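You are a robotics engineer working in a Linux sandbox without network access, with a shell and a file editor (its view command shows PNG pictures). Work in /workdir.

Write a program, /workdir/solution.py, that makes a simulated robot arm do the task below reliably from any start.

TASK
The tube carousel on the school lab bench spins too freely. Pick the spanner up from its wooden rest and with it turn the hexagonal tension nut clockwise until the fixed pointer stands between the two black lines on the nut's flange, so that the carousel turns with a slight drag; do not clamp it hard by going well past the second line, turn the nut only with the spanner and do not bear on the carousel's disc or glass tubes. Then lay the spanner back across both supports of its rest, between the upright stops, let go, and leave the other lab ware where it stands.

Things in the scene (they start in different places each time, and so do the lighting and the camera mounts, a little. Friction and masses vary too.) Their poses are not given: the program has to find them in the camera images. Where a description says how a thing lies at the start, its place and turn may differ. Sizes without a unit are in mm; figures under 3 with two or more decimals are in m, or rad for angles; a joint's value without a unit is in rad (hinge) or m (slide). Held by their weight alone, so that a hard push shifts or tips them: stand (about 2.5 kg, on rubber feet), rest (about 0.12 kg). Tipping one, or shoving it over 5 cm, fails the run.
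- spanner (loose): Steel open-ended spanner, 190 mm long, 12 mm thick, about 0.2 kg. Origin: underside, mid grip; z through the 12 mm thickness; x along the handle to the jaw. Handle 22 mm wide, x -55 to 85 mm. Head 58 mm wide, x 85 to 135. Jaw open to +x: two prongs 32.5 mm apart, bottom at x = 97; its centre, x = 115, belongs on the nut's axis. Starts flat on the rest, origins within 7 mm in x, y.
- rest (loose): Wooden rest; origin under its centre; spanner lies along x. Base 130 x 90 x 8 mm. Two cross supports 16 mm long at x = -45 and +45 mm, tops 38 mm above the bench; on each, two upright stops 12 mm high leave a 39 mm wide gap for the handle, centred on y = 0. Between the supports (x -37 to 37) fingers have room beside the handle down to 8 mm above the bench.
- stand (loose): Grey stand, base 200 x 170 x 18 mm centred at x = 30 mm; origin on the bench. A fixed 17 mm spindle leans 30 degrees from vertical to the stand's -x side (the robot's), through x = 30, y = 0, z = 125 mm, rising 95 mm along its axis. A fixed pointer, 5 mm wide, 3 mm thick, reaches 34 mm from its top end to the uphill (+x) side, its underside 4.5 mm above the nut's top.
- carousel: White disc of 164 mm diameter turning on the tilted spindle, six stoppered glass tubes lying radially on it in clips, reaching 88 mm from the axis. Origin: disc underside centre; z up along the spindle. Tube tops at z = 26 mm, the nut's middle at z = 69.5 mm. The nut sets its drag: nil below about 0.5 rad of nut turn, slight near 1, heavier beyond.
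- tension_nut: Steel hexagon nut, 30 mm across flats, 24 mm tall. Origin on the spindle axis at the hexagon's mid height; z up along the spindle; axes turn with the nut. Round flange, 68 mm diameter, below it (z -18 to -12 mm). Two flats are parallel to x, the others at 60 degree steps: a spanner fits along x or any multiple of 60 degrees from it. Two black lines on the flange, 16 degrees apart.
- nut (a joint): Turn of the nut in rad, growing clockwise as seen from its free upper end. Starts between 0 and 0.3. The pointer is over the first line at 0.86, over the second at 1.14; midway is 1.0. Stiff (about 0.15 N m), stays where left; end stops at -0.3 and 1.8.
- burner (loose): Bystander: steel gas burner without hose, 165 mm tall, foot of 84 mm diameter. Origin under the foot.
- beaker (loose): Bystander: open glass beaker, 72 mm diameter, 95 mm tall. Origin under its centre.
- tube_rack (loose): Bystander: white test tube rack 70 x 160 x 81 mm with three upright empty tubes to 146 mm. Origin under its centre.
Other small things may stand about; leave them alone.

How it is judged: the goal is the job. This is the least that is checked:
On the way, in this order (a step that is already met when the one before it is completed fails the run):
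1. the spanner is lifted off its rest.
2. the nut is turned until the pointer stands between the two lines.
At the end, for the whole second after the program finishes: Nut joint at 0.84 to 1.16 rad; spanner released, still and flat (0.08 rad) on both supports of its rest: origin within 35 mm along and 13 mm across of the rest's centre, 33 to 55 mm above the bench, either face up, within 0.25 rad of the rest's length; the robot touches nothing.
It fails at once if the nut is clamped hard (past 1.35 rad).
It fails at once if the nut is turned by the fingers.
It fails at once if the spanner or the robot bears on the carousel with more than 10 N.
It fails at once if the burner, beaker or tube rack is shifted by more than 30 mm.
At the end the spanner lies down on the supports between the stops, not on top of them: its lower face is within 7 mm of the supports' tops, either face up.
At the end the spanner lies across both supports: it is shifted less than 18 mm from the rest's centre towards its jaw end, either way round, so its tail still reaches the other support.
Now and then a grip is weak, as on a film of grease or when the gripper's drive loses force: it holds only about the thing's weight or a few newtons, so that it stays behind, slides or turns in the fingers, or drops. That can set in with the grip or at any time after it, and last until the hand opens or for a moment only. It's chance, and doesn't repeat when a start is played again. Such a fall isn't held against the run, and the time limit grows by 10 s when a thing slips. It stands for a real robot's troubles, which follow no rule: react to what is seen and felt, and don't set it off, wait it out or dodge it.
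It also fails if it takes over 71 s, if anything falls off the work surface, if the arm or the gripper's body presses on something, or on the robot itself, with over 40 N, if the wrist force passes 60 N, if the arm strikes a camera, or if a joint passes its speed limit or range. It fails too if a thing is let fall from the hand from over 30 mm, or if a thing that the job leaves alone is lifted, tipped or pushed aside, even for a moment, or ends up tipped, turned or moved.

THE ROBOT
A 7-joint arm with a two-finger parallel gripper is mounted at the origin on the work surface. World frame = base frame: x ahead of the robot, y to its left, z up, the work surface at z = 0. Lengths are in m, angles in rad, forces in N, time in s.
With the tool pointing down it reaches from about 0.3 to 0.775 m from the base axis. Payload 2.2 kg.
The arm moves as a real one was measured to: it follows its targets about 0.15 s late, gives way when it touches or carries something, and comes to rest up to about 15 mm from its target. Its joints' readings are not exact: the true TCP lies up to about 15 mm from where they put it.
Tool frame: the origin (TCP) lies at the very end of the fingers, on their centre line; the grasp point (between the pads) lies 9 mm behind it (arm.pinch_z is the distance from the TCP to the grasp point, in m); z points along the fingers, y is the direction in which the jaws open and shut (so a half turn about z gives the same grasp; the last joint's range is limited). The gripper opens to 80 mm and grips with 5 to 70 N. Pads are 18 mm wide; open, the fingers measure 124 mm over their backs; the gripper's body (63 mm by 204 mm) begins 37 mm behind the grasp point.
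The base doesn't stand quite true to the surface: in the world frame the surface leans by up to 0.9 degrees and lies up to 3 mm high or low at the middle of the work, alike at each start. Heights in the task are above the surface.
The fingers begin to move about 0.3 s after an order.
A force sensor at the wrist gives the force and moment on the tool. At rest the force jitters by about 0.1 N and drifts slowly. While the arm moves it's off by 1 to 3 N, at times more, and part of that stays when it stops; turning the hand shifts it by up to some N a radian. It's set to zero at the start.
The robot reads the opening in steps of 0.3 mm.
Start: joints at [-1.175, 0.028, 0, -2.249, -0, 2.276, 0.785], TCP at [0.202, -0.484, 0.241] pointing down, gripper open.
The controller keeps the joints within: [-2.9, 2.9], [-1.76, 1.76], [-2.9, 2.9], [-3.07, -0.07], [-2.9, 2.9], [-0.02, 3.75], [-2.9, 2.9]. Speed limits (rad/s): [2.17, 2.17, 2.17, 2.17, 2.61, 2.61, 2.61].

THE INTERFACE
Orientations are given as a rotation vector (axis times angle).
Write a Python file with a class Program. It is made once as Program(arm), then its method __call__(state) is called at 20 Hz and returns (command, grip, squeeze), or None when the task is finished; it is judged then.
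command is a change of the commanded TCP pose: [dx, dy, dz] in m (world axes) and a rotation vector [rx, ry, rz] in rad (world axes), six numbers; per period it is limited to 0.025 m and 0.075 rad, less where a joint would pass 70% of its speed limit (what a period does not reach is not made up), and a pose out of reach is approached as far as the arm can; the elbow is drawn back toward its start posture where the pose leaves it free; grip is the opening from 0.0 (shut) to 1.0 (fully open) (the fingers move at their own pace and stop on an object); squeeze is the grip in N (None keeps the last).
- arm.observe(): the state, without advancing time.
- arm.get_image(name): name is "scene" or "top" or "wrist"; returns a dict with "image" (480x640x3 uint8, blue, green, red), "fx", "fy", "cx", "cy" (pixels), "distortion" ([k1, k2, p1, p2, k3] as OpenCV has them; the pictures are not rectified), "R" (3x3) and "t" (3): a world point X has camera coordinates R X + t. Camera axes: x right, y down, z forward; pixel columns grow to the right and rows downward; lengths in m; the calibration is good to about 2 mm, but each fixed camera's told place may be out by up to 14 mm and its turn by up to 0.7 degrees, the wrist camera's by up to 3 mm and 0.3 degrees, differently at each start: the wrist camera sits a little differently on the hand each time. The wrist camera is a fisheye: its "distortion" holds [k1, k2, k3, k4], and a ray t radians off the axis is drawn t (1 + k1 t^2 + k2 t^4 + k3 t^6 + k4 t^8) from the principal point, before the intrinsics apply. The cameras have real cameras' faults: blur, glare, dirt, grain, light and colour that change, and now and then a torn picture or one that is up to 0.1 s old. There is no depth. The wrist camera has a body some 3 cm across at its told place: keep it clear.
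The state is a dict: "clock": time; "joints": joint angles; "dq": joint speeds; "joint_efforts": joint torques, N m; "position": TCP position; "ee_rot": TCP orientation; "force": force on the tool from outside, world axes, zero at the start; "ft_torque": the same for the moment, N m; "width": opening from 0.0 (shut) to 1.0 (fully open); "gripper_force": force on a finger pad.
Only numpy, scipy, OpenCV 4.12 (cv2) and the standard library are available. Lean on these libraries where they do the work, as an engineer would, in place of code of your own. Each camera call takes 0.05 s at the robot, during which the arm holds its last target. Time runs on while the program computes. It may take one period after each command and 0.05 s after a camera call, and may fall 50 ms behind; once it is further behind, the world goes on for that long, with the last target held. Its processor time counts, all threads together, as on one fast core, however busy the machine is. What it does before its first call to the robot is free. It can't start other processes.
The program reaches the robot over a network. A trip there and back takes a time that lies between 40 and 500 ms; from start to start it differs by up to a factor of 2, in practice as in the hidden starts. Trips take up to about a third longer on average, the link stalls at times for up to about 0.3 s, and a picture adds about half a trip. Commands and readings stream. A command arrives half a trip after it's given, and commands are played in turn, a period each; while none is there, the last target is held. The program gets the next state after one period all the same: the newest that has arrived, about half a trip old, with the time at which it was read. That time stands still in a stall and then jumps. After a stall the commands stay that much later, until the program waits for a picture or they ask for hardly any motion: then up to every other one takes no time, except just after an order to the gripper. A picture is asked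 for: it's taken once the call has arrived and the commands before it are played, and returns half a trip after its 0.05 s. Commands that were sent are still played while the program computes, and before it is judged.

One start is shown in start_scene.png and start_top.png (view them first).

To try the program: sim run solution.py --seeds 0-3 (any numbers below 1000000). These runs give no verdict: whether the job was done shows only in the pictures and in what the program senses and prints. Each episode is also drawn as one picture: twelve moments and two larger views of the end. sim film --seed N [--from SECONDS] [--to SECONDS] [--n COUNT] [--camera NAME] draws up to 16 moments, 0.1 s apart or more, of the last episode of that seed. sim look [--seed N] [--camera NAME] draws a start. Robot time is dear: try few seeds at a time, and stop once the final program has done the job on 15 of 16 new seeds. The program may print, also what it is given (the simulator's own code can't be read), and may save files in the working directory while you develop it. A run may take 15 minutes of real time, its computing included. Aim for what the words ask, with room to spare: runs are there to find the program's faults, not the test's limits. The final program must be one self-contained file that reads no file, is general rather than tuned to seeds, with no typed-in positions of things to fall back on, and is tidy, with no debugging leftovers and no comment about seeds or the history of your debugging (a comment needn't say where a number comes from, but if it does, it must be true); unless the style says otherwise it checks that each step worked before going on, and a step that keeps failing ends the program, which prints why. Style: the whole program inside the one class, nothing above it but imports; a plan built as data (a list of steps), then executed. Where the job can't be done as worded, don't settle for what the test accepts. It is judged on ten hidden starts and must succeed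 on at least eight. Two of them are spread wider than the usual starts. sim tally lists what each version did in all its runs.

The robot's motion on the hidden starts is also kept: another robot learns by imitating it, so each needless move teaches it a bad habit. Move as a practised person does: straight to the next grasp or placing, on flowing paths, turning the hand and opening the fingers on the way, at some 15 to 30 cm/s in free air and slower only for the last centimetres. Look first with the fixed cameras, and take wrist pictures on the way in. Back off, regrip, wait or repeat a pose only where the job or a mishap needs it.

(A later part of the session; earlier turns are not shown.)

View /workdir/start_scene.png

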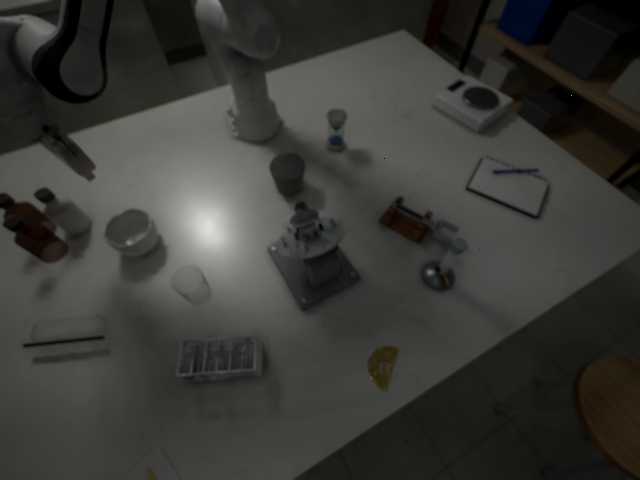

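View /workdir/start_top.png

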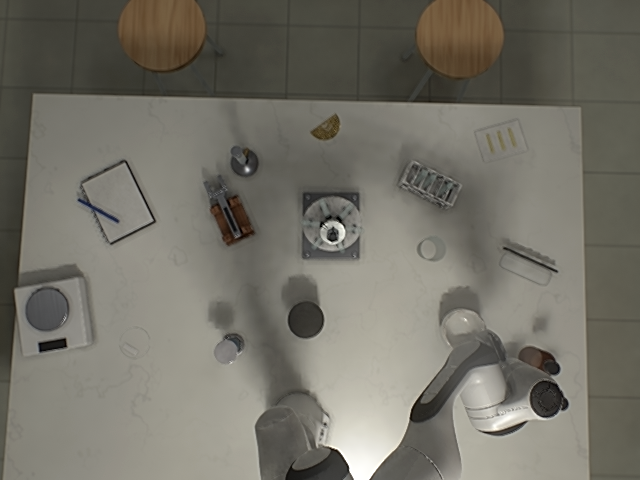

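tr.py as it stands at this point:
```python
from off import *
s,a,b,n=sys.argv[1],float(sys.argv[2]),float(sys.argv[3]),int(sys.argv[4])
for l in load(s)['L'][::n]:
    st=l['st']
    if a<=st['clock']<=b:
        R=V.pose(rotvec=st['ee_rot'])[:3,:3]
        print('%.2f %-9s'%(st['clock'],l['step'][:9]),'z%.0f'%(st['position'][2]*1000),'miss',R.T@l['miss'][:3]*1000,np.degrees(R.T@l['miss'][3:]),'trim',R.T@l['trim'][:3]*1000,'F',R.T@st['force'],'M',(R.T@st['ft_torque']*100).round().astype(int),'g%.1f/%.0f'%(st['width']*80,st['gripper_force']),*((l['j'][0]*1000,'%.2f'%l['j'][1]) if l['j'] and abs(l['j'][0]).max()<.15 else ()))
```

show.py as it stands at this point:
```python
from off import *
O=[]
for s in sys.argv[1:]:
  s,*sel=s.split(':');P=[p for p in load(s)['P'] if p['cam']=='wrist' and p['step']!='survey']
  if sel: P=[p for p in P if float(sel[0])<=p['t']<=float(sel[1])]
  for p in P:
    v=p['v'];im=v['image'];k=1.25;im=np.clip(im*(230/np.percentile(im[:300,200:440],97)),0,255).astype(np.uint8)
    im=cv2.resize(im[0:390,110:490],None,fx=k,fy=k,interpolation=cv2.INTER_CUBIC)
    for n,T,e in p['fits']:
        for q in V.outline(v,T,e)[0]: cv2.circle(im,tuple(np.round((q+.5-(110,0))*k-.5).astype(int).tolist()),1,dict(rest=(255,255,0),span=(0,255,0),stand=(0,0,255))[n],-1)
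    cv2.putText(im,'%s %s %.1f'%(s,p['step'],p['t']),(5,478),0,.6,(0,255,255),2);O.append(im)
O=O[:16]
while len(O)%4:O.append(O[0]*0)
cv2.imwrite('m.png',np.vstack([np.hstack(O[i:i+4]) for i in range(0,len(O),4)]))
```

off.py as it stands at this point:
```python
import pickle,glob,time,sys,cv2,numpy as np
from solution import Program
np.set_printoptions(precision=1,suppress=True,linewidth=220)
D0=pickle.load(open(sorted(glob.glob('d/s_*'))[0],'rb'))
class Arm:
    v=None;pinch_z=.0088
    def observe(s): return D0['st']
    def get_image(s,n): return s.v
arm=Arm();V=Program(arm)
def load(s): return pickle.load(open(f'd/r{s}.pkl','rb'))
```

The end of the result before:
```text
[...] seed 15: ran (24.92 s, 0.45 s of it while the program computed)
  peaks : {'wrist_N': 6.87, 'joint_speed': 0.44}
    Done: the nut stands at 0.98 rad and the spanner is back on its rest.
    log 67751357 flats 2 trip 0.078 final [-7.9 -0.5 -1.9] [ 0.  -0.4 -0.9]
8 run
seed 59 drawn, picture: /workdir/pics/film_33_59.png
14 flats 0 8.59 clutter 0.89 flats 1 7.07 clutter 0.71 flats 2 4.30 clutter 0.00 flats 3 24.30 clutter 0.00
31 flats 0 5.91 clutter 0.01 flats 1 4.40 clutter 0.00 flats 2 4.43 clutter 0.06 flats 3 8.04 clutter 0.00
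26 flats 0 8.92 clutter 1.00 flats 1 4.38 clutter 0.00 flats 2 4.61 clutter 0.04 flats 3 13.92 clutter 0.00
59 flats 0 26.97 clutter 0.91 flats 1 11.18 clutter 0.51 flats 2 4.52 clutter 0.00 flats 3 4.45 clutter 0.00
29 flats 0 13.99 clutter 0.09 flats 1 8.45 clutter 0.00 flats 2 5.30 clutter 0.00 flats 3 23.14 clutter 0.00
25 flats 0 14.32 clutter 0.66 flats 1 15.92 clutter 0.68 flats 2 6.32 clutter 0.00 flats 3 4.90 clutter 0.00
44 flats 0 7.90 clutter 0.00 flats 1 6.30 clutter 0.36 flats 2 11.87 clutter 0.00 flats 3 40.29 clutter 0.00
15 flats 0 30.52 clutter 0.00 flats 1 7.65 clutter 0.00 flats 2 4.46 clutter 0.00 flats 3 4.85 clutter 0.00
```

```bash
cd /workdir; head -60 d/r14.txt; python3 tr.py 14 5.6 20 5;  tail -n 32 d/r29.txt; python3 tr.py 29 20 25 3; python3 show.py 14:6:22 29:19:28
```

View /workdir/m.png

```text
 0.00 == survey
 0.66 == reach
 4.17    rest [  4.7 -21.5  11.4] [-0.1  0.  -1.3] q0.64
 4.17    span [-3.5  1.5 -3.7] [ 0.  -0.2 -2.1] q0.69
 4.17    span [-17.3   0.4  -4.2] [-0.7 -1.4 -0.2] q0.44
 4.17 == grasp
 5.03    rest [-5.4  1.3 -0.7] [-0.1  0.   0.6] q0.64
 5.03    span [-0.1  2.   1.2] [-0.  -0.6  0. ] q0.64
 5.63    flats 0 8.59 clutter 0.89
 5.68    flats 1 7.07 clutter 0.71
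 5.72    flats 2 4.30 clutter 0.00
 5.78    flats 3 24.30 clutter 0.00
 6.38 == lift
 6.94    span [ 0.3 -0.2 -0.1] [ 0.5 -0.8  0.5] q0.60
 6.94 == carry to nut
10.41    span [ -1.1   1.2 -11. ] [ 0.   0.3 -0.1] q0.47
10.41    span [-1.  -0.5  3.9] [-0.3  0.1 -0.3] q0.64
10.41    span [-1.6 -1.3  2.2] [ 0.1 -0.7  0.1] q0.59
10.41    span [-0.5  1.  -0.9] [-0.5  1.4 -0.6] q0.63
10.41 !! the spanner has slipped in the fingers
10.41 == carry to rest
13.89 == lay down
15.88 == let go
17.77    rest [5.7 0.3 1. ] [-0.1  0.1 -0.3] q0.67
17.77    span [-3.5 -1.  -3. ] [ 0.   0.1 -0. ] q0.66
17.77    span [-16.6  -2.5  -5.1] [ 1.  -1.2  0.2] q0.37
17.77 !! the spanner is ready for a fresh grip
17.77 == grasp
18.48    rest [-1.5  0.4 -1.5] [-0.  -0.1 -0.2] q0.63
18.48    span [0.3 0.  1.8] [-0.  -0.4 -0.5] q0.68
19.78 == lift
20.31    span [-0.9  0.2 -2. ] [-0.3  1.3 -0.4] q0.58
20.31 == carry to nut
23.79    span [-0.4  0.4  0.1] [ 0.2 -0.1 -0.1] q0.62
23.79    NUT [-3.9  6.2  1.8] [-0.3 -0.2 -0.3] q0.69 turn 0.214 injaw [ 29.   11.9 -48.8] 0.104
23.79 == line up
24.87 == slide on
26.87    NUT [ 0.5 -0.4  0.4] [-0.1 -0.2  0.1] q0.63 turn 0.214 injaw [ 1.1  0.6 -0.9] 0.207
26.87 == turn
29.07    NUT [-2.3 -1.1 -0.4] [ 0.3 -0.4 -0.1] q0.66 turn 1.005 injaw [-0.3 -0.2 -2.3] 1.240
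29.07 == slide off
30.73 == check pointer
30.97    span [-0.3 -0.1  0.3] [0.  0.1 0.1] q0.63
30.97    NUT [-0.5  0.4  0.5] [0.2 0.3 0. ] q0.65 turn 0.994 injaw [ 24.3  23.7 -53.4] 1.008
30.97 == carry to rest
34.08    span [ 0.6 -0.5  0.3] [0.1 0.4 0.2] q0.66
34.08 == lay down
35.58 == let go
37.35    rest [ 1.4 -0.5  1.2] [-0.1  0.   0.1] q0.66
37.35    span [-6.5 -1.  -2. ] [ 0.  -0.  -0.1] q0.67
37.35    span [ 1.8 13.2 -8.2] [-0.6  0.6 -0.6] q0.36
5.83 grasp     z42 miss [ 0.2 -1.  -1.3] [0.4 0.2 0.6] trim [ 2.7 -0.2 -0.4] F [-0.3  0.4  0.8] M [ 1 -2  0] g49.6/0
6.08 grasp     z40 miss [-0.8 -0.  -3.4] [ 0.2 -0.2  0.1] trim [ 2.5 -0.6 -1.7] F [ 0.2 -0.  -0.1] M [ 3 -3  0] g48.3/0
6.33 grasp     z40 miss [-1.   0.7 -3.6] [ 0.1 -0.2 -0.5] trim [ 2.1 -0.5 -3.6] F [-0.1 -0.2  0.1] M [ 1 -2  0] g24.8/0
6.58 lift      z40 miss [-1.  -0.6 -3. ] [ 0.1 -0.2 -0.9] trim [ 1.6 -0.5 -5.1] F [ 0.2 -0.2  1.6] M [ 2 -8  0] g21.3/60
7.04 carry to  z89 miss [-8.4 -2.  10.1] [-0.1 -0.9 -0.6] trim [ 0.5 -0.8 -5.4] F [ 0.7 -0.4 -0. ] M [-1 -5  2] g21.3/60
7.29 carry to  z93 miss [-4.8 -0.5  0.8] [-0.2 -0.5 -0.1] trim [-0.7 -1.1 -4.3] F [-0.1  0.   3.4] M [  3 -13   1] g21.3/60
7.55 carry to  z158 miss [-9.   1.6 -0.2] [-0.1 -0.8 -0.4] trim [-1.6 -1.1 -4.3] F [-0.3 -0.6  1.7] M [12 -8  1] g21.3/60
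7.80 carry to  z237 miss [-8.5 -3.4  6.9] [-1.  -0.2 -3.8] trim [-2.8 -1.4 -4.1] F [-0.1  0.2 -0.9] M [-1 -9 -4] g21.3/60
8.05 carry to  z265 miss [ 0.1 -2.8  2.5] [-1.4  0.8 -2.7] trim [-3.2 -2.7 -3.5] F [ 0.9 -1.   2. ] M [ 30 -20   0] g21.3/60
8.30 carry to  z288 miss [ 0.9 -2.9  0.4] [-0.9  0.3 -1.9] trim [-2.  -3.9 -3.5] F [-0.4  0.4  1. ] M [ 40 -20  -1] g21.3/60
8.55 carry to  z302 miss [ 1.3 -1.1  0.7] [-0.4  0.8 -1.5] trim [-0.4 -4.6 -3.7] F [-0.4 -0.2  2.2] M [ 56 -18  -2] g21.3/60
8.79 carry to  z309 miss [0.  0.7 2.3] [-0.8 -0.1 -1.4] trim [ 1.  -4.5 -3.5] F [0.1 0.  1. ] M [ 66 -13  -3] g21.3/60 [-143.4   79.2  -96.5] 1.00
9.04 carry to  z311 miss [-0.4  2.   3.8] [-0.7 -0.6 -1. ] trim [ 1.9 -3.8 -2.8] F [ 0.8 -1.1  1.9] M [74 -7 -3] g21.3/60 [-104.3   91.4  -94.1] 0.81
9.29 carry to  z312 miss [-4.   3.2  6.2] [-0.4 -0.6 -1. ] trim [ 1.8 -2.7 -1.4] F [ 1.1 -0.5  1.1] M [83  2 -4] g21.3/60 [-68.1  89.1 -93. ] 0.63
9.55 carry to  z305 miss [-8.2  5.1  4.5] [-0.5 -0.2 -1.2] trim [ 0.3 -1.4  0.5] F [ 0.7 -0.6  1.4] M [89 14 -2] g21.3/60 [-35.3  73.  -87. ] 0.45
9.80 carry to  z296 miss [-3.9  2.8  1.8] [-0.2  0.8 -0.7] trim [-2.6 -0.1  2. ] F [ 0.4 -0.4  1.3] M [88 24 -4] g21.3/60 [ -1.4  52.3 -78. ] 0.29
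10.03 carry to  z281 miss [3.8 2.8 1.2] [-0.5  1.5  0.2] trim [-3.4  0.3  2.8] F [-0.2 -1.5  1.2] M [95 30 -6] g21.6/17 [ 22.   24.4 -64.6] 0.16
10.63 carry to  z265 miss [ 4.4  6.5 -6.7] [0.  0.3 2.8] trim [-0.9  3.1  1.6] F [ 0.5 -0.6  1.4] M [90 33 -5] g21.3/60 [ 30.5  16.2 -21.7] 0.11
10.88 carry to  z277 miss [ 4.7 -2.  -3.1] [ 0.6 -0.5  2. ] trim [ 0.4  4.7 -0.1] F [ 0.3 -1.4  3.2] M [103  29  -7] g21.3/60 [ 32.5  28.9 -30.1] 0.13
11.12 carry to  z319 miss [ 5.  -7.   2.8] [ 1.4 -0.9  3.5] trim [ 2.5  3.6 -0.9] F [-0.4  1.7 -0.3] M [82 13 -3] g21.3/60 [ 20.1  80.  -64. ] 0.27
11.38 carry to  z326 miss [-4.9 -0.   3.4] [-0.1 -1.9  3.4] trim [ 3.   1.7 -0.2] F [ 0.2 -0.8  0.6] M [94  7 -5] g21.3/60 [-25.1 100.4 -84.2] 0.47
11.63 carry to  z328 miss [-3.2  2.  -0.6] [-0.5 -1.2  2.8] trim [2.3 1.4 0.2] F [0.2 0.3 1.5] M [ 87 -11  -3] g21.3/60 [-68.8 109.8 -95.5] 0.69
11.88 carry to  z330 miss [-2.4 -0.3 -0.8] [-0.1 -0.8  2.7] trim [ 1.7  1.3 -0.1] F [ 1.1 -0.7  1.8] M [ 80 -19  -5] g21.3/60 [-112.1  107.7 -106.9] 0.89
12.13 carry to  z327 miss [-3.1 -2.   0.2] [ 0.6 -0.7  2. ] trim [ 1.   0.7 -0.3] F [-0.2 -0.9  1.6] M [ 74 -34  -3] g21.3/60
12.38 carry to  z320 miss [-3.2 -0.7  2.8] [ 1.1 -1.2  2.2] trim [ 0.1  0.2 -0.1] F [ 0.5 -0.8  1.7] M [ 64 -40  -3] g21.3/60
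12.62 carry to  z308 miss [-1.6  4.1  3.8] [-0.  -0.7  0.9] trim [-0.6  0.5  0.6] F [-0.3 -0.3 -0.1] M [ 49 -47   0] g21.3/60
12.88 carry to  z281 miss [2.9 5.9 1.1] [-0.3 -0.4  1.1] trim [-0.3  1.7  1.1] F [ 1.  -0.2  1.8] M [ 32 -50   0] g21.3/60
13.12 carry to  z244 miss [6.6 3.8 2.8] [-0.1  0.3  1.8] trim [1.1 2.7 1.2] F [ 0.2 -0.3  0. ] M [ 18 -44  -1] g21.3/60
13.38 carry to  z184 miss [5.7 1.9 2.1] [-0.3  0.4  0.7] trim [3.8 3.4 1.5] F [-0.3 -1.4  2.8] M [ 13 -45   0] g21.3/60
13.63 carry to  z136 miss [ 2.2 -4.8 -0.4] [-0.4  0.4 -1. ] trim [6.2 2.6 1.7] F [-0.2 -0.2  1.7] M [  0 -43   0] g21.3/60
14.08 lay down  z111 miss [-2.9 -2.2 -0.3] [-0.3 -0.  -1.2] trim [6.4 0.9 1.3] F [ 0.1 -0.3  1.9] M [  1 -42   2] g21.3/60
14.35 lay down  z104 miss [-2.1 -1.5  0.9] [-0.2  0.2 -1. ] trim [ 5.2 -0.1  1.6] F [-0.1 -0.2  1.3] M [  1 -42   1] g21.3/60
14.60 lay down  z85 miss [ 0.1 -0.   0. ] [-0.1  0.3 -0.8] trim [ 4.6 -0.5  1.9] F [-0.6 -0.   2.1] M [  2 -43  -1] g21.3/60
14.85 lay down  z70 miss [0.3 0.2 0.5] [-0.1  0.2 -0.7] trim [ 4.7 -0.5  2. ] F [ 0.1 -0.1  1.4] M [  2 -43   0] g21.3/60
15.07 lay down  z58 miss [-1.2  0.1  0.7] [-0.   0.1 -0.6] trim [ 4.7 -0.5  2.2] F [0.2 0.3 1.8] M [  2 -43   0] g21.3/60
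15.33 lay down  z49 miss [-2.2  0.2 -1.6] [ 0.   0.  -0.5] trim [ 3.9 -0.4  1.8] F [ 0.2 -0.1  1.8] M [  1 -43   0] g21.3/60
15.60 lay down  z46 miss [-2.   0.2  0. ] [ 0.1  0.  -0.5] trim [ 2.8 -0.3  1.2] F [-0.2 -0.   1.3] M [  3 -43   0] g21.3/60
15.84 lay down  z42 miss [-1.4  0.2  0.5] [ 0.1 -0.  -0.4] trim [ 1.9 -0.2  1.2] F [-2.  -0.2 -2.7] M [  2 -60   0] g21.3/60
16.07 let go    z42 miss [-2.5  0.9  3.9] [ 0.2 -0.2 -0.4] trim [ 1.5 -0.1  0.9] F [-3.  -0.2 -6. ] M [  1 -75   0] g21.3/60
16.35 let go    z42 miss [-1.4  0.9 -2.3] [ 0.2 -0.2 -0.4] trim [ 1.4 -0.1  0.6] F [ 0.1 -0.1  0.2] M [  3 -35   1] g22.9/0
16.60 let go    z42 miss [-1.4  0.8 -2.3] [ 0.2 -0.2 -0.4] trim [ 1.   0.1 -0. ] F [ 0.  -0.1  0.2] M [  2 -34   1] g45.8/0
16.83 let go    z42 miss [-1.1  0.6 -3.6] [ 0.2 -0.2 -0.4] trim [ 0.6  0.3 -0.9] F [ 0.  -0.1 -0. ] M [  2 -34   1] g49.6/0
17.09 let go    z56 miss [-5.1 -0.9 -2.9] [ 0.4 -0.5  0.1] trim [-0.5  0.5 -2.3] F [-1.1 -0.1  1.3] M [  6 -38   1] g49.6/0
17.34 let go    z102 miss [-6.2 -2.6 -2.3] [ 1.  -3.4  0.3] trim [-4.2 -0.5 -3.5] F [ 0.3 -0.6 -0.9] M [  5 -10   2] g49.6/0
18.02 grasp     z116 miss [ 5.  -0.3  1.8] [0.4 0.4 0.3] trim [-4.9 -1.4 -3.6] F [0.1 0.  0. ] M [ 3  1 -1] g49.6/0
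18.27 grasp     z108 miss [ 7.6 -0.7  0.4] [0.1 0.9 0.2] trim [-2.4 -1.6 -2.6] F [-0.5 -0.  -0.5] M [ 1 -1  0] g49.6/0
18.74 grasp     z80 miss [0.7 0.3 1. ] [-0.   0.5  0.2] trim [-0.5 -1.6 -2.8] F [-0.2 -0.  -0.4] M [ 0 -2 -3] g49.6/0
18.99 grasp     z66 miss [0.8 0.9 1. ] [-0.2  0.7  0.4] trim [-0.  -1.4 -2.5] F [-0.2  0.2 -0.6] M [0 1 1] g49.6/0
19.24 grasp     z45 miss [1.8 0.7 0. ] [-0.3  0.5  0.6] trim [ 0.7 -0.9 -2. ] F [0.3 0.4 0.7] M [ 0 -2  2] g49.6/0
19.48 grasp     z42 miss [ 0.6 -0.1 -1.3] [-0.3  0.1  0.5] trim [ 1.4 -0.7 -2.3] F [ 0.1  0.  -0.1] M [ 2 -3  0] g49.0/0
19.73 grasp     z43 miss [-0.3 -0.4 -0.8] [-0.3 -0.1  0.4] trim [ 1.6 -0.8 -3. ] F [-0.1 -0.7 -0. ] M [16 -5  1] g25.8/0
19.98 lift      z43 miss [-0.4  0.4 -0.6] [-0.2 -0.1  0.3] trim [ 1.5 -0.8 -3.3] F [-0.1  0.1  0. ] M [-1 -5  2] g21.6/34
10.34    span [-1.8 -0.2  0.3] [ 0.2 -0.5  0.2] q0.63
10.34    NUT [-6.5  0.   1.6] [ 0.2  0.1 -0.8] q0.64 turn 0.236 injaw [ 18.9  24.  -53.6] 0.096
10.34 == line up
11.57 == slide on
13.69    NUT [ 2.4 -1.7  4.4] [ 0.  -0.7  0.4] q0.55 turn 0.262 injaw [-0.5 -1.2  1.9] 0.241
13.69 == turn
15.91    span [-0.8  1.2 -3.7] [ 0.  -0.   0.2] q0.62
15.91    NUT [-2.2  0.4 -0.6] [-0.1 -0.   0. ] q0.59 turn 0.941 injaw [ 0.8 -1.4  0.2] 1.225
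15.91 == slide off
17.67 == check pointer
17.88    span [ 2.3 -1.2  2.6] [-0.1 -0.  -0.3] q0.65
17.88    NUT [ 0.2 -0.4  1.6] [0.2 0.2 0.2] q0.55 turn 0.995 injaw [ 21.1  25.8 -50.1] 0.949
17.88 == carry to rest
21.07    span [ 0.3  0.2 -0. ] [ 0.   0.1 -0.1] q0.60
21.07 == lay down
22.57 == let go
24.22    rest [ 3.   0.5 -1.2] [ 0.1 -0.1 -1. ] q0.71
24.22    span [ -0.5   4.1 -11.8] [ 0.1 -0.  -0.2] q0.55
24.22    span [-16.6   0.8 -10.5] [ 0.6 -2.6 -0.3] q0.48
24.22 !! the spanner does not lie squarely on its rest
24.22 == grasp
24.97    rest [2.  0.6 0.8] [-0.  -0.1 -0.1] q0.72
24.97    span [-2.7 -1.7 12.7] [-0.  -0.1 -0.8] q0.60
26.17 == lift
26.71    span [-0.5  0.1 -0.3] [ 0.1 -0.6 -0.1] q0.59
26.71 == carry to rest
27.06    span [ 0.1  0.4 -0.5] [ 0.3 -0.4 -0.3] q0.60
27.06 == lay down
28.50 == let go
30.14    rest [-1.1  0.1 -1.2] [ 0.  -0.1 -0.1] q0.72
30.14    span [-9.9  0.1  0.6] [-0.  -0.1 -0.3] q0.63
30.14    span [-17.9 -17.6 -12. ] [0.8 1.7 0.8] q0.47
20.09 carry to  z252 miss [4.4 3.4 2.2] [ 0.2 -0.4 -0.4] trim [0.1 0.9 3. ] F [-1.3 -0.9  1.7] M [ 21 -20  -3] g21.3/60
20.25 carry to  z225 miss [7.8 0.7 0.1] [ 0.6  0.3 -0.5] trim [1.2 1.2 3.2] F [-0.4 -0.5  0.8] M [ 18 -17   0] g21.3/60
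20.40 carry to  z194 miss [ 7.7 -3.1  0.2] [ 1.5 -0.  -0.5] trim [2.6 1.  3.1] F [ 0.6 -1.1  2.2] M [ 17 -12   1] g21.3/60
20.54 carry to  z164 miss [ 5.3 -3.8 -1.9] [ 1.  -0.1 -0.8] trim [4.  0.3 2.9] F [-0.2 -0.7  1.9] M [15 -7 -2] g21.3/60
20.68 carry to  z133 miss [ 2.7 -6.7  0.6] [-0.   0.2 -0.6] trim [ 5.1 -0.9  2.8] F [0.4 0.7 2.7] M [ 6 -1  0] g21.3/60
20.84 lay down  z104 miss [ 1.6 -5.9  0.2] [-1.   0.9 -0.7] trim [ 6.  -2.9  2.8] F [-0.1 -0.4  3.3] M [-1  1  1] g21.3/60
21.22 lay down  z78 miss [-0.4  3.3 -4.5] [-1.   1.1 -0.8] trim [ 6.2 -3.3  1.9] F [-0.4 -0.2  2. ] M [-1  3 -1] g21.3/60
21.36 lay down  z77 miss [-1.8  2.8 -2.7] [-0.8  0.9 -0.7] trim [ 6.1 -2.8  1.2] F [-0.5 -0.3  2.2] M [2 0 0] g21.3/60
21.51 lay down  z73 miss [-2.5  0.4  1.5] [-0.4  0.7 -0.7] trim [ 5.7 -2.4  0.9] F [-0.4  0.1  1.9] M [-1  3 -1] g21.3/60
21.67 lay down  z64 miss [-1.6 -0.2  1.5] [-0.2  0.6 -0.6] trim [ 5.4 -2.3  1.1] F [-0.8 -0.5  2. ] M [ 1  0 -2] g21.3/60
21.82 lay down  z56 miss [-0.4  0.1  1.2] [-0.3  0.6 -0.5] trim [ 5.1 -2.3  1.3] F [-0.6 -0.3  2.6] M [ 3 -3  0] g21.3/60
21.97 lay down  z52 miss [-1.3  0.3  0.4] [-0.2  0.5 -0.5] trim [ 4.9 -2.2  1.6] F [-0.4  0.   2.5] M [1 1 0] g21.3/60
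22.12 lay down  z50 miss [-1.8  0.5  1.2] [-0.   0.2 -0.3] trim [ 4.5 -2.2  1.8] F [-0.4 -0.1  1.9] M [ 4  1 -1] g21.3/60
22.27 lay down  z47 miss [-1.7  0.7  1.4] [ 0.2 -0.  -0.2] trim [ 4.1 -2.   2.1] F [-0.3 -0.3  2. ] M [ 2 -1  1] g21.3/60
22.41 lay down  z44 miss [-1.5  0.6  1.3] [ 0.4 -0.2 -0.1] trim [ 3.7 -1.9  2.4] F [-0.4 -0.4  1.8] M [ 4 -1  0] g21.3/60
22.57 let go    z41 miss [-1.3  0.3  1.7] [ 0.4 -0.3 -0.2] trim [ 3.3 -1.8  2.6] F [-4.4  1.5 -4.9] M [-28 -54   3] g21.3/60
22.72 let go    z41 miss [-1.5  1.   3.8] [ 0.5 -0.3 -0.6] trim [ 2.7 -1.5  1.5] F [ -6.2   2.5 -10.4] M [-51 -86   4] g21.3/60
22.87 let go    z41 miss [-2.1  1.8 -0.8] [ 0.4 -0.5 -1. ] trim [ 2.1 -1.3  0.2] F [-3.   1.8 -3.4] M [-38 -33   6] g21.3/60
23.02 let go    z42 miss [-2.2  2.  -1.7] [ 0.  -0.2 -1.1] trim [ 1.9 -1.1 -0.4] F [-1.3  0.1 -3.1] M [-3 -4  0] g21.3/60
23.17 let go    z41 miss [-1.9  1.9 -2.1] [-0.  -0.  -1.2] trim [ 1.7 -1.  -0.7] F [-0.6  0.   0.1] M [2 3 0] g31.5/0
23.32 let go    z41 miss [-1.5  1.9 -2.7] [-0.   0.1 -1.2] trim [ 1.4 -0.7 -1.1] F [-0.5 -0.   0. ] M [2 3 0] g46.1/0
23.46 let go    z41 miss [-1.5  2.1 -3.9] [-0.1  0.2 -1.1] trim [ 1.1 -0.3 -1.7] F [-0.9  0.2  0.4] M [1 1 0] g49.3/0
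23.62 let go    z49 miss [-5.8  2.9 -1.9] [-0.7 -0.3 -0.5] trim [ 0.5  0.3 -2.4] F [-0.6 -0.2  1.3] M [ 4  1 -2] g49.6/0
23.77 let go    z72 miss [-10.1   1.8  -2.4] [-0.8 -0.7 -0.1] trim [-1.4  0.9 -2.9] F [ 0.9 -0.2  0.9] M [0 2 1] g49.6/0
23.91 let go    z96 miss [-8.4  0.9 -3.8] [-0.4 -0.6  0.1] trim [-4.1  1.5 -3.8] F [-0.1 -1.1 -1.3] M [1 3 0] g49.6/0
24.32 grasp     z117 miss [ 5.8 -1.1  6.1] [ 0.2 -0.2  0.2] trim [-5.4  1.6 -3.6] F [-0.5 -0.5  0.1] M [ 5 -3 -1] g49.6/0
24.48 grasp     z117 miss [ 6.4 -2.2  6.5] [ 0.2 -0.1  0.1] trim [-4.4  1.3 -2.4] F [-0.3 -0.1 -0.3] M [-1  1  1] g49.6/0
24.62 grasp     z111 miss [ 8.7 -2.9  2.4] [0.3 0.3 0.2] trim [-2.7  0.7 -1. ] F [-0.6 -0.1 -0.9] M [2 0 0] g49.6/0
```

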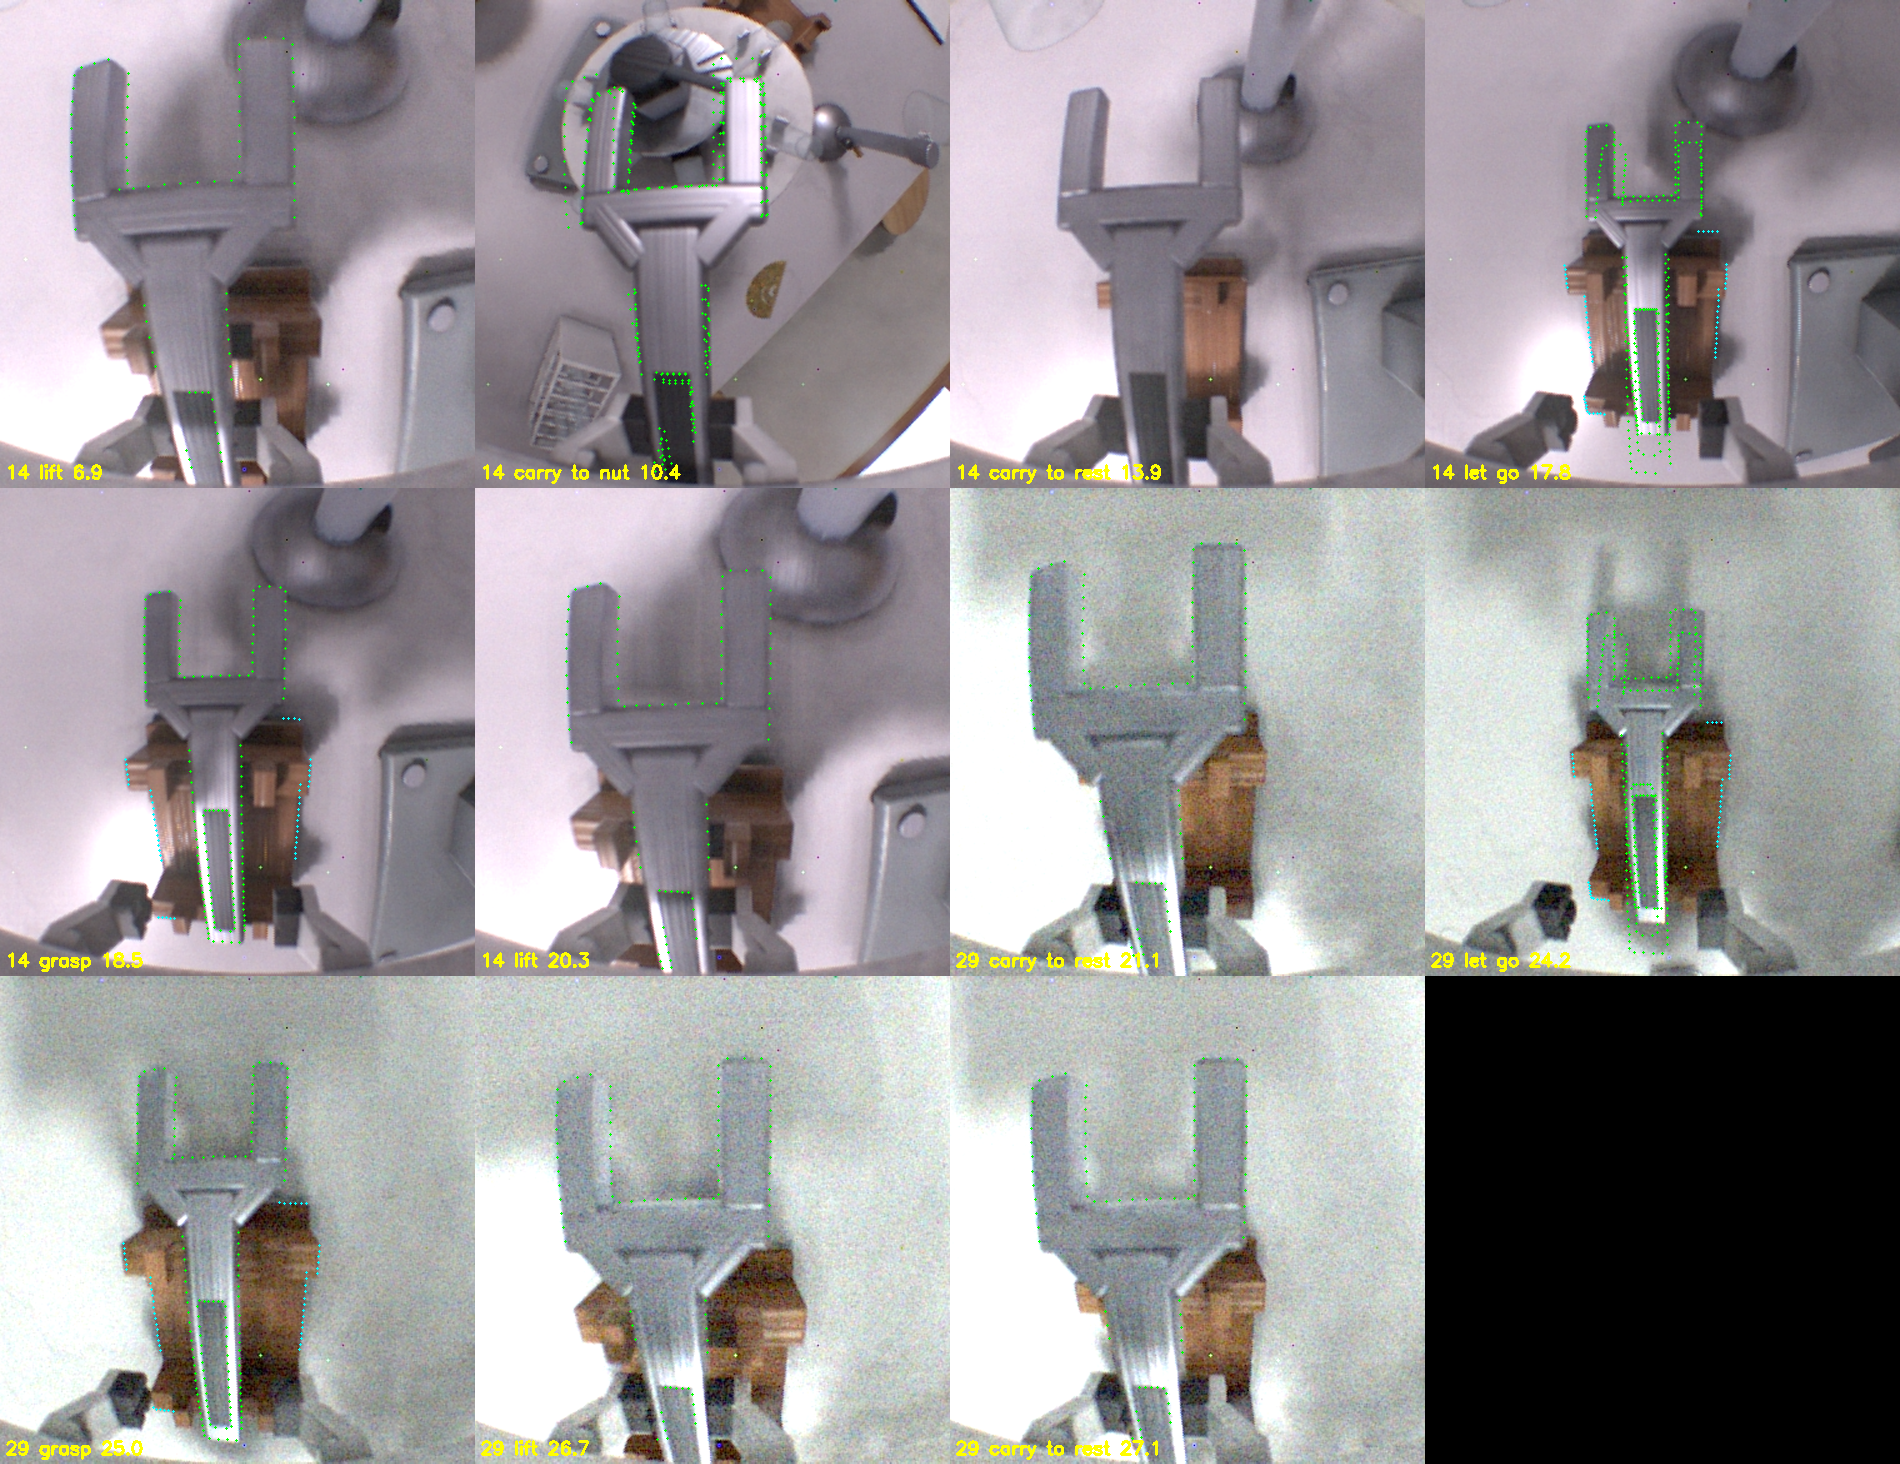

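```bash
cd /workdir; cat > cl.py <<'E'
from off import *
sp=np.vstack([V.spanner_edges[:,:3]*[1,1,0]]);hand=V.grid((-.03,0,.03),np.linspace(-.102,.102,9),np.linspace(-.046,-.11,5));hand=np.vstack([hand,[[.076,.021,-.078],[0,.03,0],[0,-.03,0]]])
def cyl(P,r,z0,z1): return np.hypot(np.maximum(np.hypot(P[:,0],P[:,1])-r,0),np.maximum(np.maximum(P[:,2]-z1,z0-P[:,2]),0)).min()*1000
for s in sys.argv[1:]:
    D=load(s);L=D['L'];b=[p['before'] for p in D['P'] if p['step']=='turn'][-1];N=np.linalg.inv(b['spindle']);m=dict(car_sp=1e3,car_hand=1e3,top=1e3,tail=1e3);dips=[]
    for l in L:
        T=V.pose(l['st']['position'],l['st']['ee_rot']);m['car_hand']=min(m['car_hand'],cyl(V.apply(N@T,hand),.088,-.07,-.043))
        if l['j']:
            P=V.apply(N@T@b['held'],sp);m['car_sp']=min(m['car_sp'],cyl(P,.088,-.07,-.043))
            if l['step'][:5]=='carry': m['top']=min(m['top'],cyl(P,.034,-.02,.02))
            if l['step'] in('line up','slide on','turn','slide off'): m['tail']=min(m['tail'],V.apply(T@b['held'],sp)[:,2].min()*1000-6)
            if l['st']['gripper_force']<45 and l['step'] not in('lift','let go'): dips.append('%s@%.1f:%d'%(l['step'][-4:],l['st']['clock'],l['st']['gripper_force']))
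    Q=np.array([l['st']['joints'] for l in L]);t=lambda n:sum(l['step']==n for l in L)*.05
    print(s,{k:round(v) for k,v in m.items()},'jm %.2f'%np.minimum(Q-V.JOINT_LOW,V.JOINT_HIGH-Q).min(),'on %.1f'%t('slide on'),dips[:8])
E
python3 cl.py 5 6 7 8 9 10 11 12 14 31 26 59 29 25 44 15;  python3 tr.py 14 9.8 10.4 1
```

```text
5 {'car_sp': 34, 'car_hand': 33, 'top': 19, 'tail': 130} jm 0.49 on 2.2 []
6 {'car_sp': 33, 'car_hand': 33, 'top': 5, 'tail': 86} jm 0.44 on 2.9 []
7 {'car_sp': 31, 'car_hand': 30, 'top': 23, 'tail': 173} jm 0.44 on 2.0 []
8 {'car_sp': 31, 'car_hand': 9, 'top': 15, 'tail': 129} jm 0.34 on 1.9 [' nut@7.7:23']
9 {'car_sp': 28, 'car_hand': 30, 'top': 16, 'tail': 176} jm 0.41 on 2.0 []
10 {'car_sp': 35, 'car_hand': 28, 'top': 16, 'tail': 127} jm 0.35 on 2.6 []
11 {'car_sp': 35, 'car_hand': 42, 'top': 24, 'tail': 86} jm 0.39 on 1.9 []
12 {'car_sp': 34, 'car_hand': 33, 'top': 19, 'tail': 132} jm 0.13 on 2.4 []
14 {'car_sp': 32, 'car_hand': 0, 'top': 12, 'tail': 131} jm 0.46 on 1.8 [' nut@10.0:33', ' nut@10.0:16']
31 {'car_sp': 33, 'car_hand': 48, 'top': 24, 'tail': 89} jm 0.51 on 2.1 []
26 {'car_sp': 31, 'car_hand': 34, 'top': 14, 'tail': 86} jm 0.48 on 2.9 []
59 {'car_sp': 33, 'car_hand': 32, 'top': 17, 'tail': 171} jm 0.38 on 2.0 []
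29 {'car_sp': 27, 'car_hand': 30, 'top': 15, 'tail': 130} jm 0.31 on 1.9 []
25 {'car_sp': 28, 'car_hand': 28, 'top': 19, 'tail': 173} jm 0.43 on 1.8 []
44 {'car_sp': 31, 'car_hand': 31, 'top': 15, 'tail': 88} jm 0.29 on 2.1 []
15 {'car_sp': 32, 'car_hand': 28, 'top': 25, 'tail': 129} jm 0.39 on 3.5 []
9.80 carry to  z296 miss [-3.9  2.8  1.8] [-0.2  0.8 -0.7] trim [-2.6 -0.1  2. ] F [ 0.4 -0.4  1.3] M [88 24 -4] g21.3/60 [ -1.4  52.3 -78. ] 0.29
9.83 carry to  z295 miss [-3.2  1.4  1.7] [-0.3  1.1 -0.9] trim [-2.9 -0.   2.1] F [-0.1 -0.5  2. ] M [88 25 -4] g21.3/60 [  3.2  48.8 -76.3] 0.27
9.90 carry to  z291 miss [-0.9  0.4  1.4] [-0.4  1.5 -0.9] trim [-3.3  0.   2.4] F [ 0.7 -1.2  1.7] M [87 24 -4] g21.3/60 [ 11.6  41.  -72.7] 0.23
9.95 carry to  z288 miss [1.3 1.8 0.7] [-0.4  1.5 -0.4] trim [-3.5  0.1  2.5] F [-0.1 -1.1  1.9] M [89 23 -4] g21.3/60 [ 16.5  34.6 -69.8] 0.20
10.00 carry to  z284 miss [2.7 1.9 1.2] [-0.5  1.5 -0.1] trim [-3.5  0.2  2.7] F [-0.4 -0.8  1.3] M [88 28 -3] g21.6/34 [ 20.2  28.3 -66.7] 0.17
10.03 carry to  z281 miss [3.8 2.8 1.2] [-0.5  1.5  0.2] trim [-3.4  0.3  2.8] F [-0.2 -1.5  1.2] M [95 30 -6] g21.6/17 [ 22.   24.4 -64.6] 0.16
10.08 carry to  z277 miss [5.2 4.6 0.8] [-0.5  1.3  0.8] trim [-3.1  0.5  2.9] F [-0.4 -0.8  5. ] M [ 90 -13  -6] g21.3/60 [ 23.7  19.3 -61.4] 0.14
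10.14 carry to  z272 miss [ 6.2  6.7 -0.4] [-0.4  1.   1.5] trim [-2.6  1.1  2.9] F [-0.5 -1.   1.5] M [96 30 -6] g21.3/60 [ 30.6  15.6 -21.6] 0.11
```

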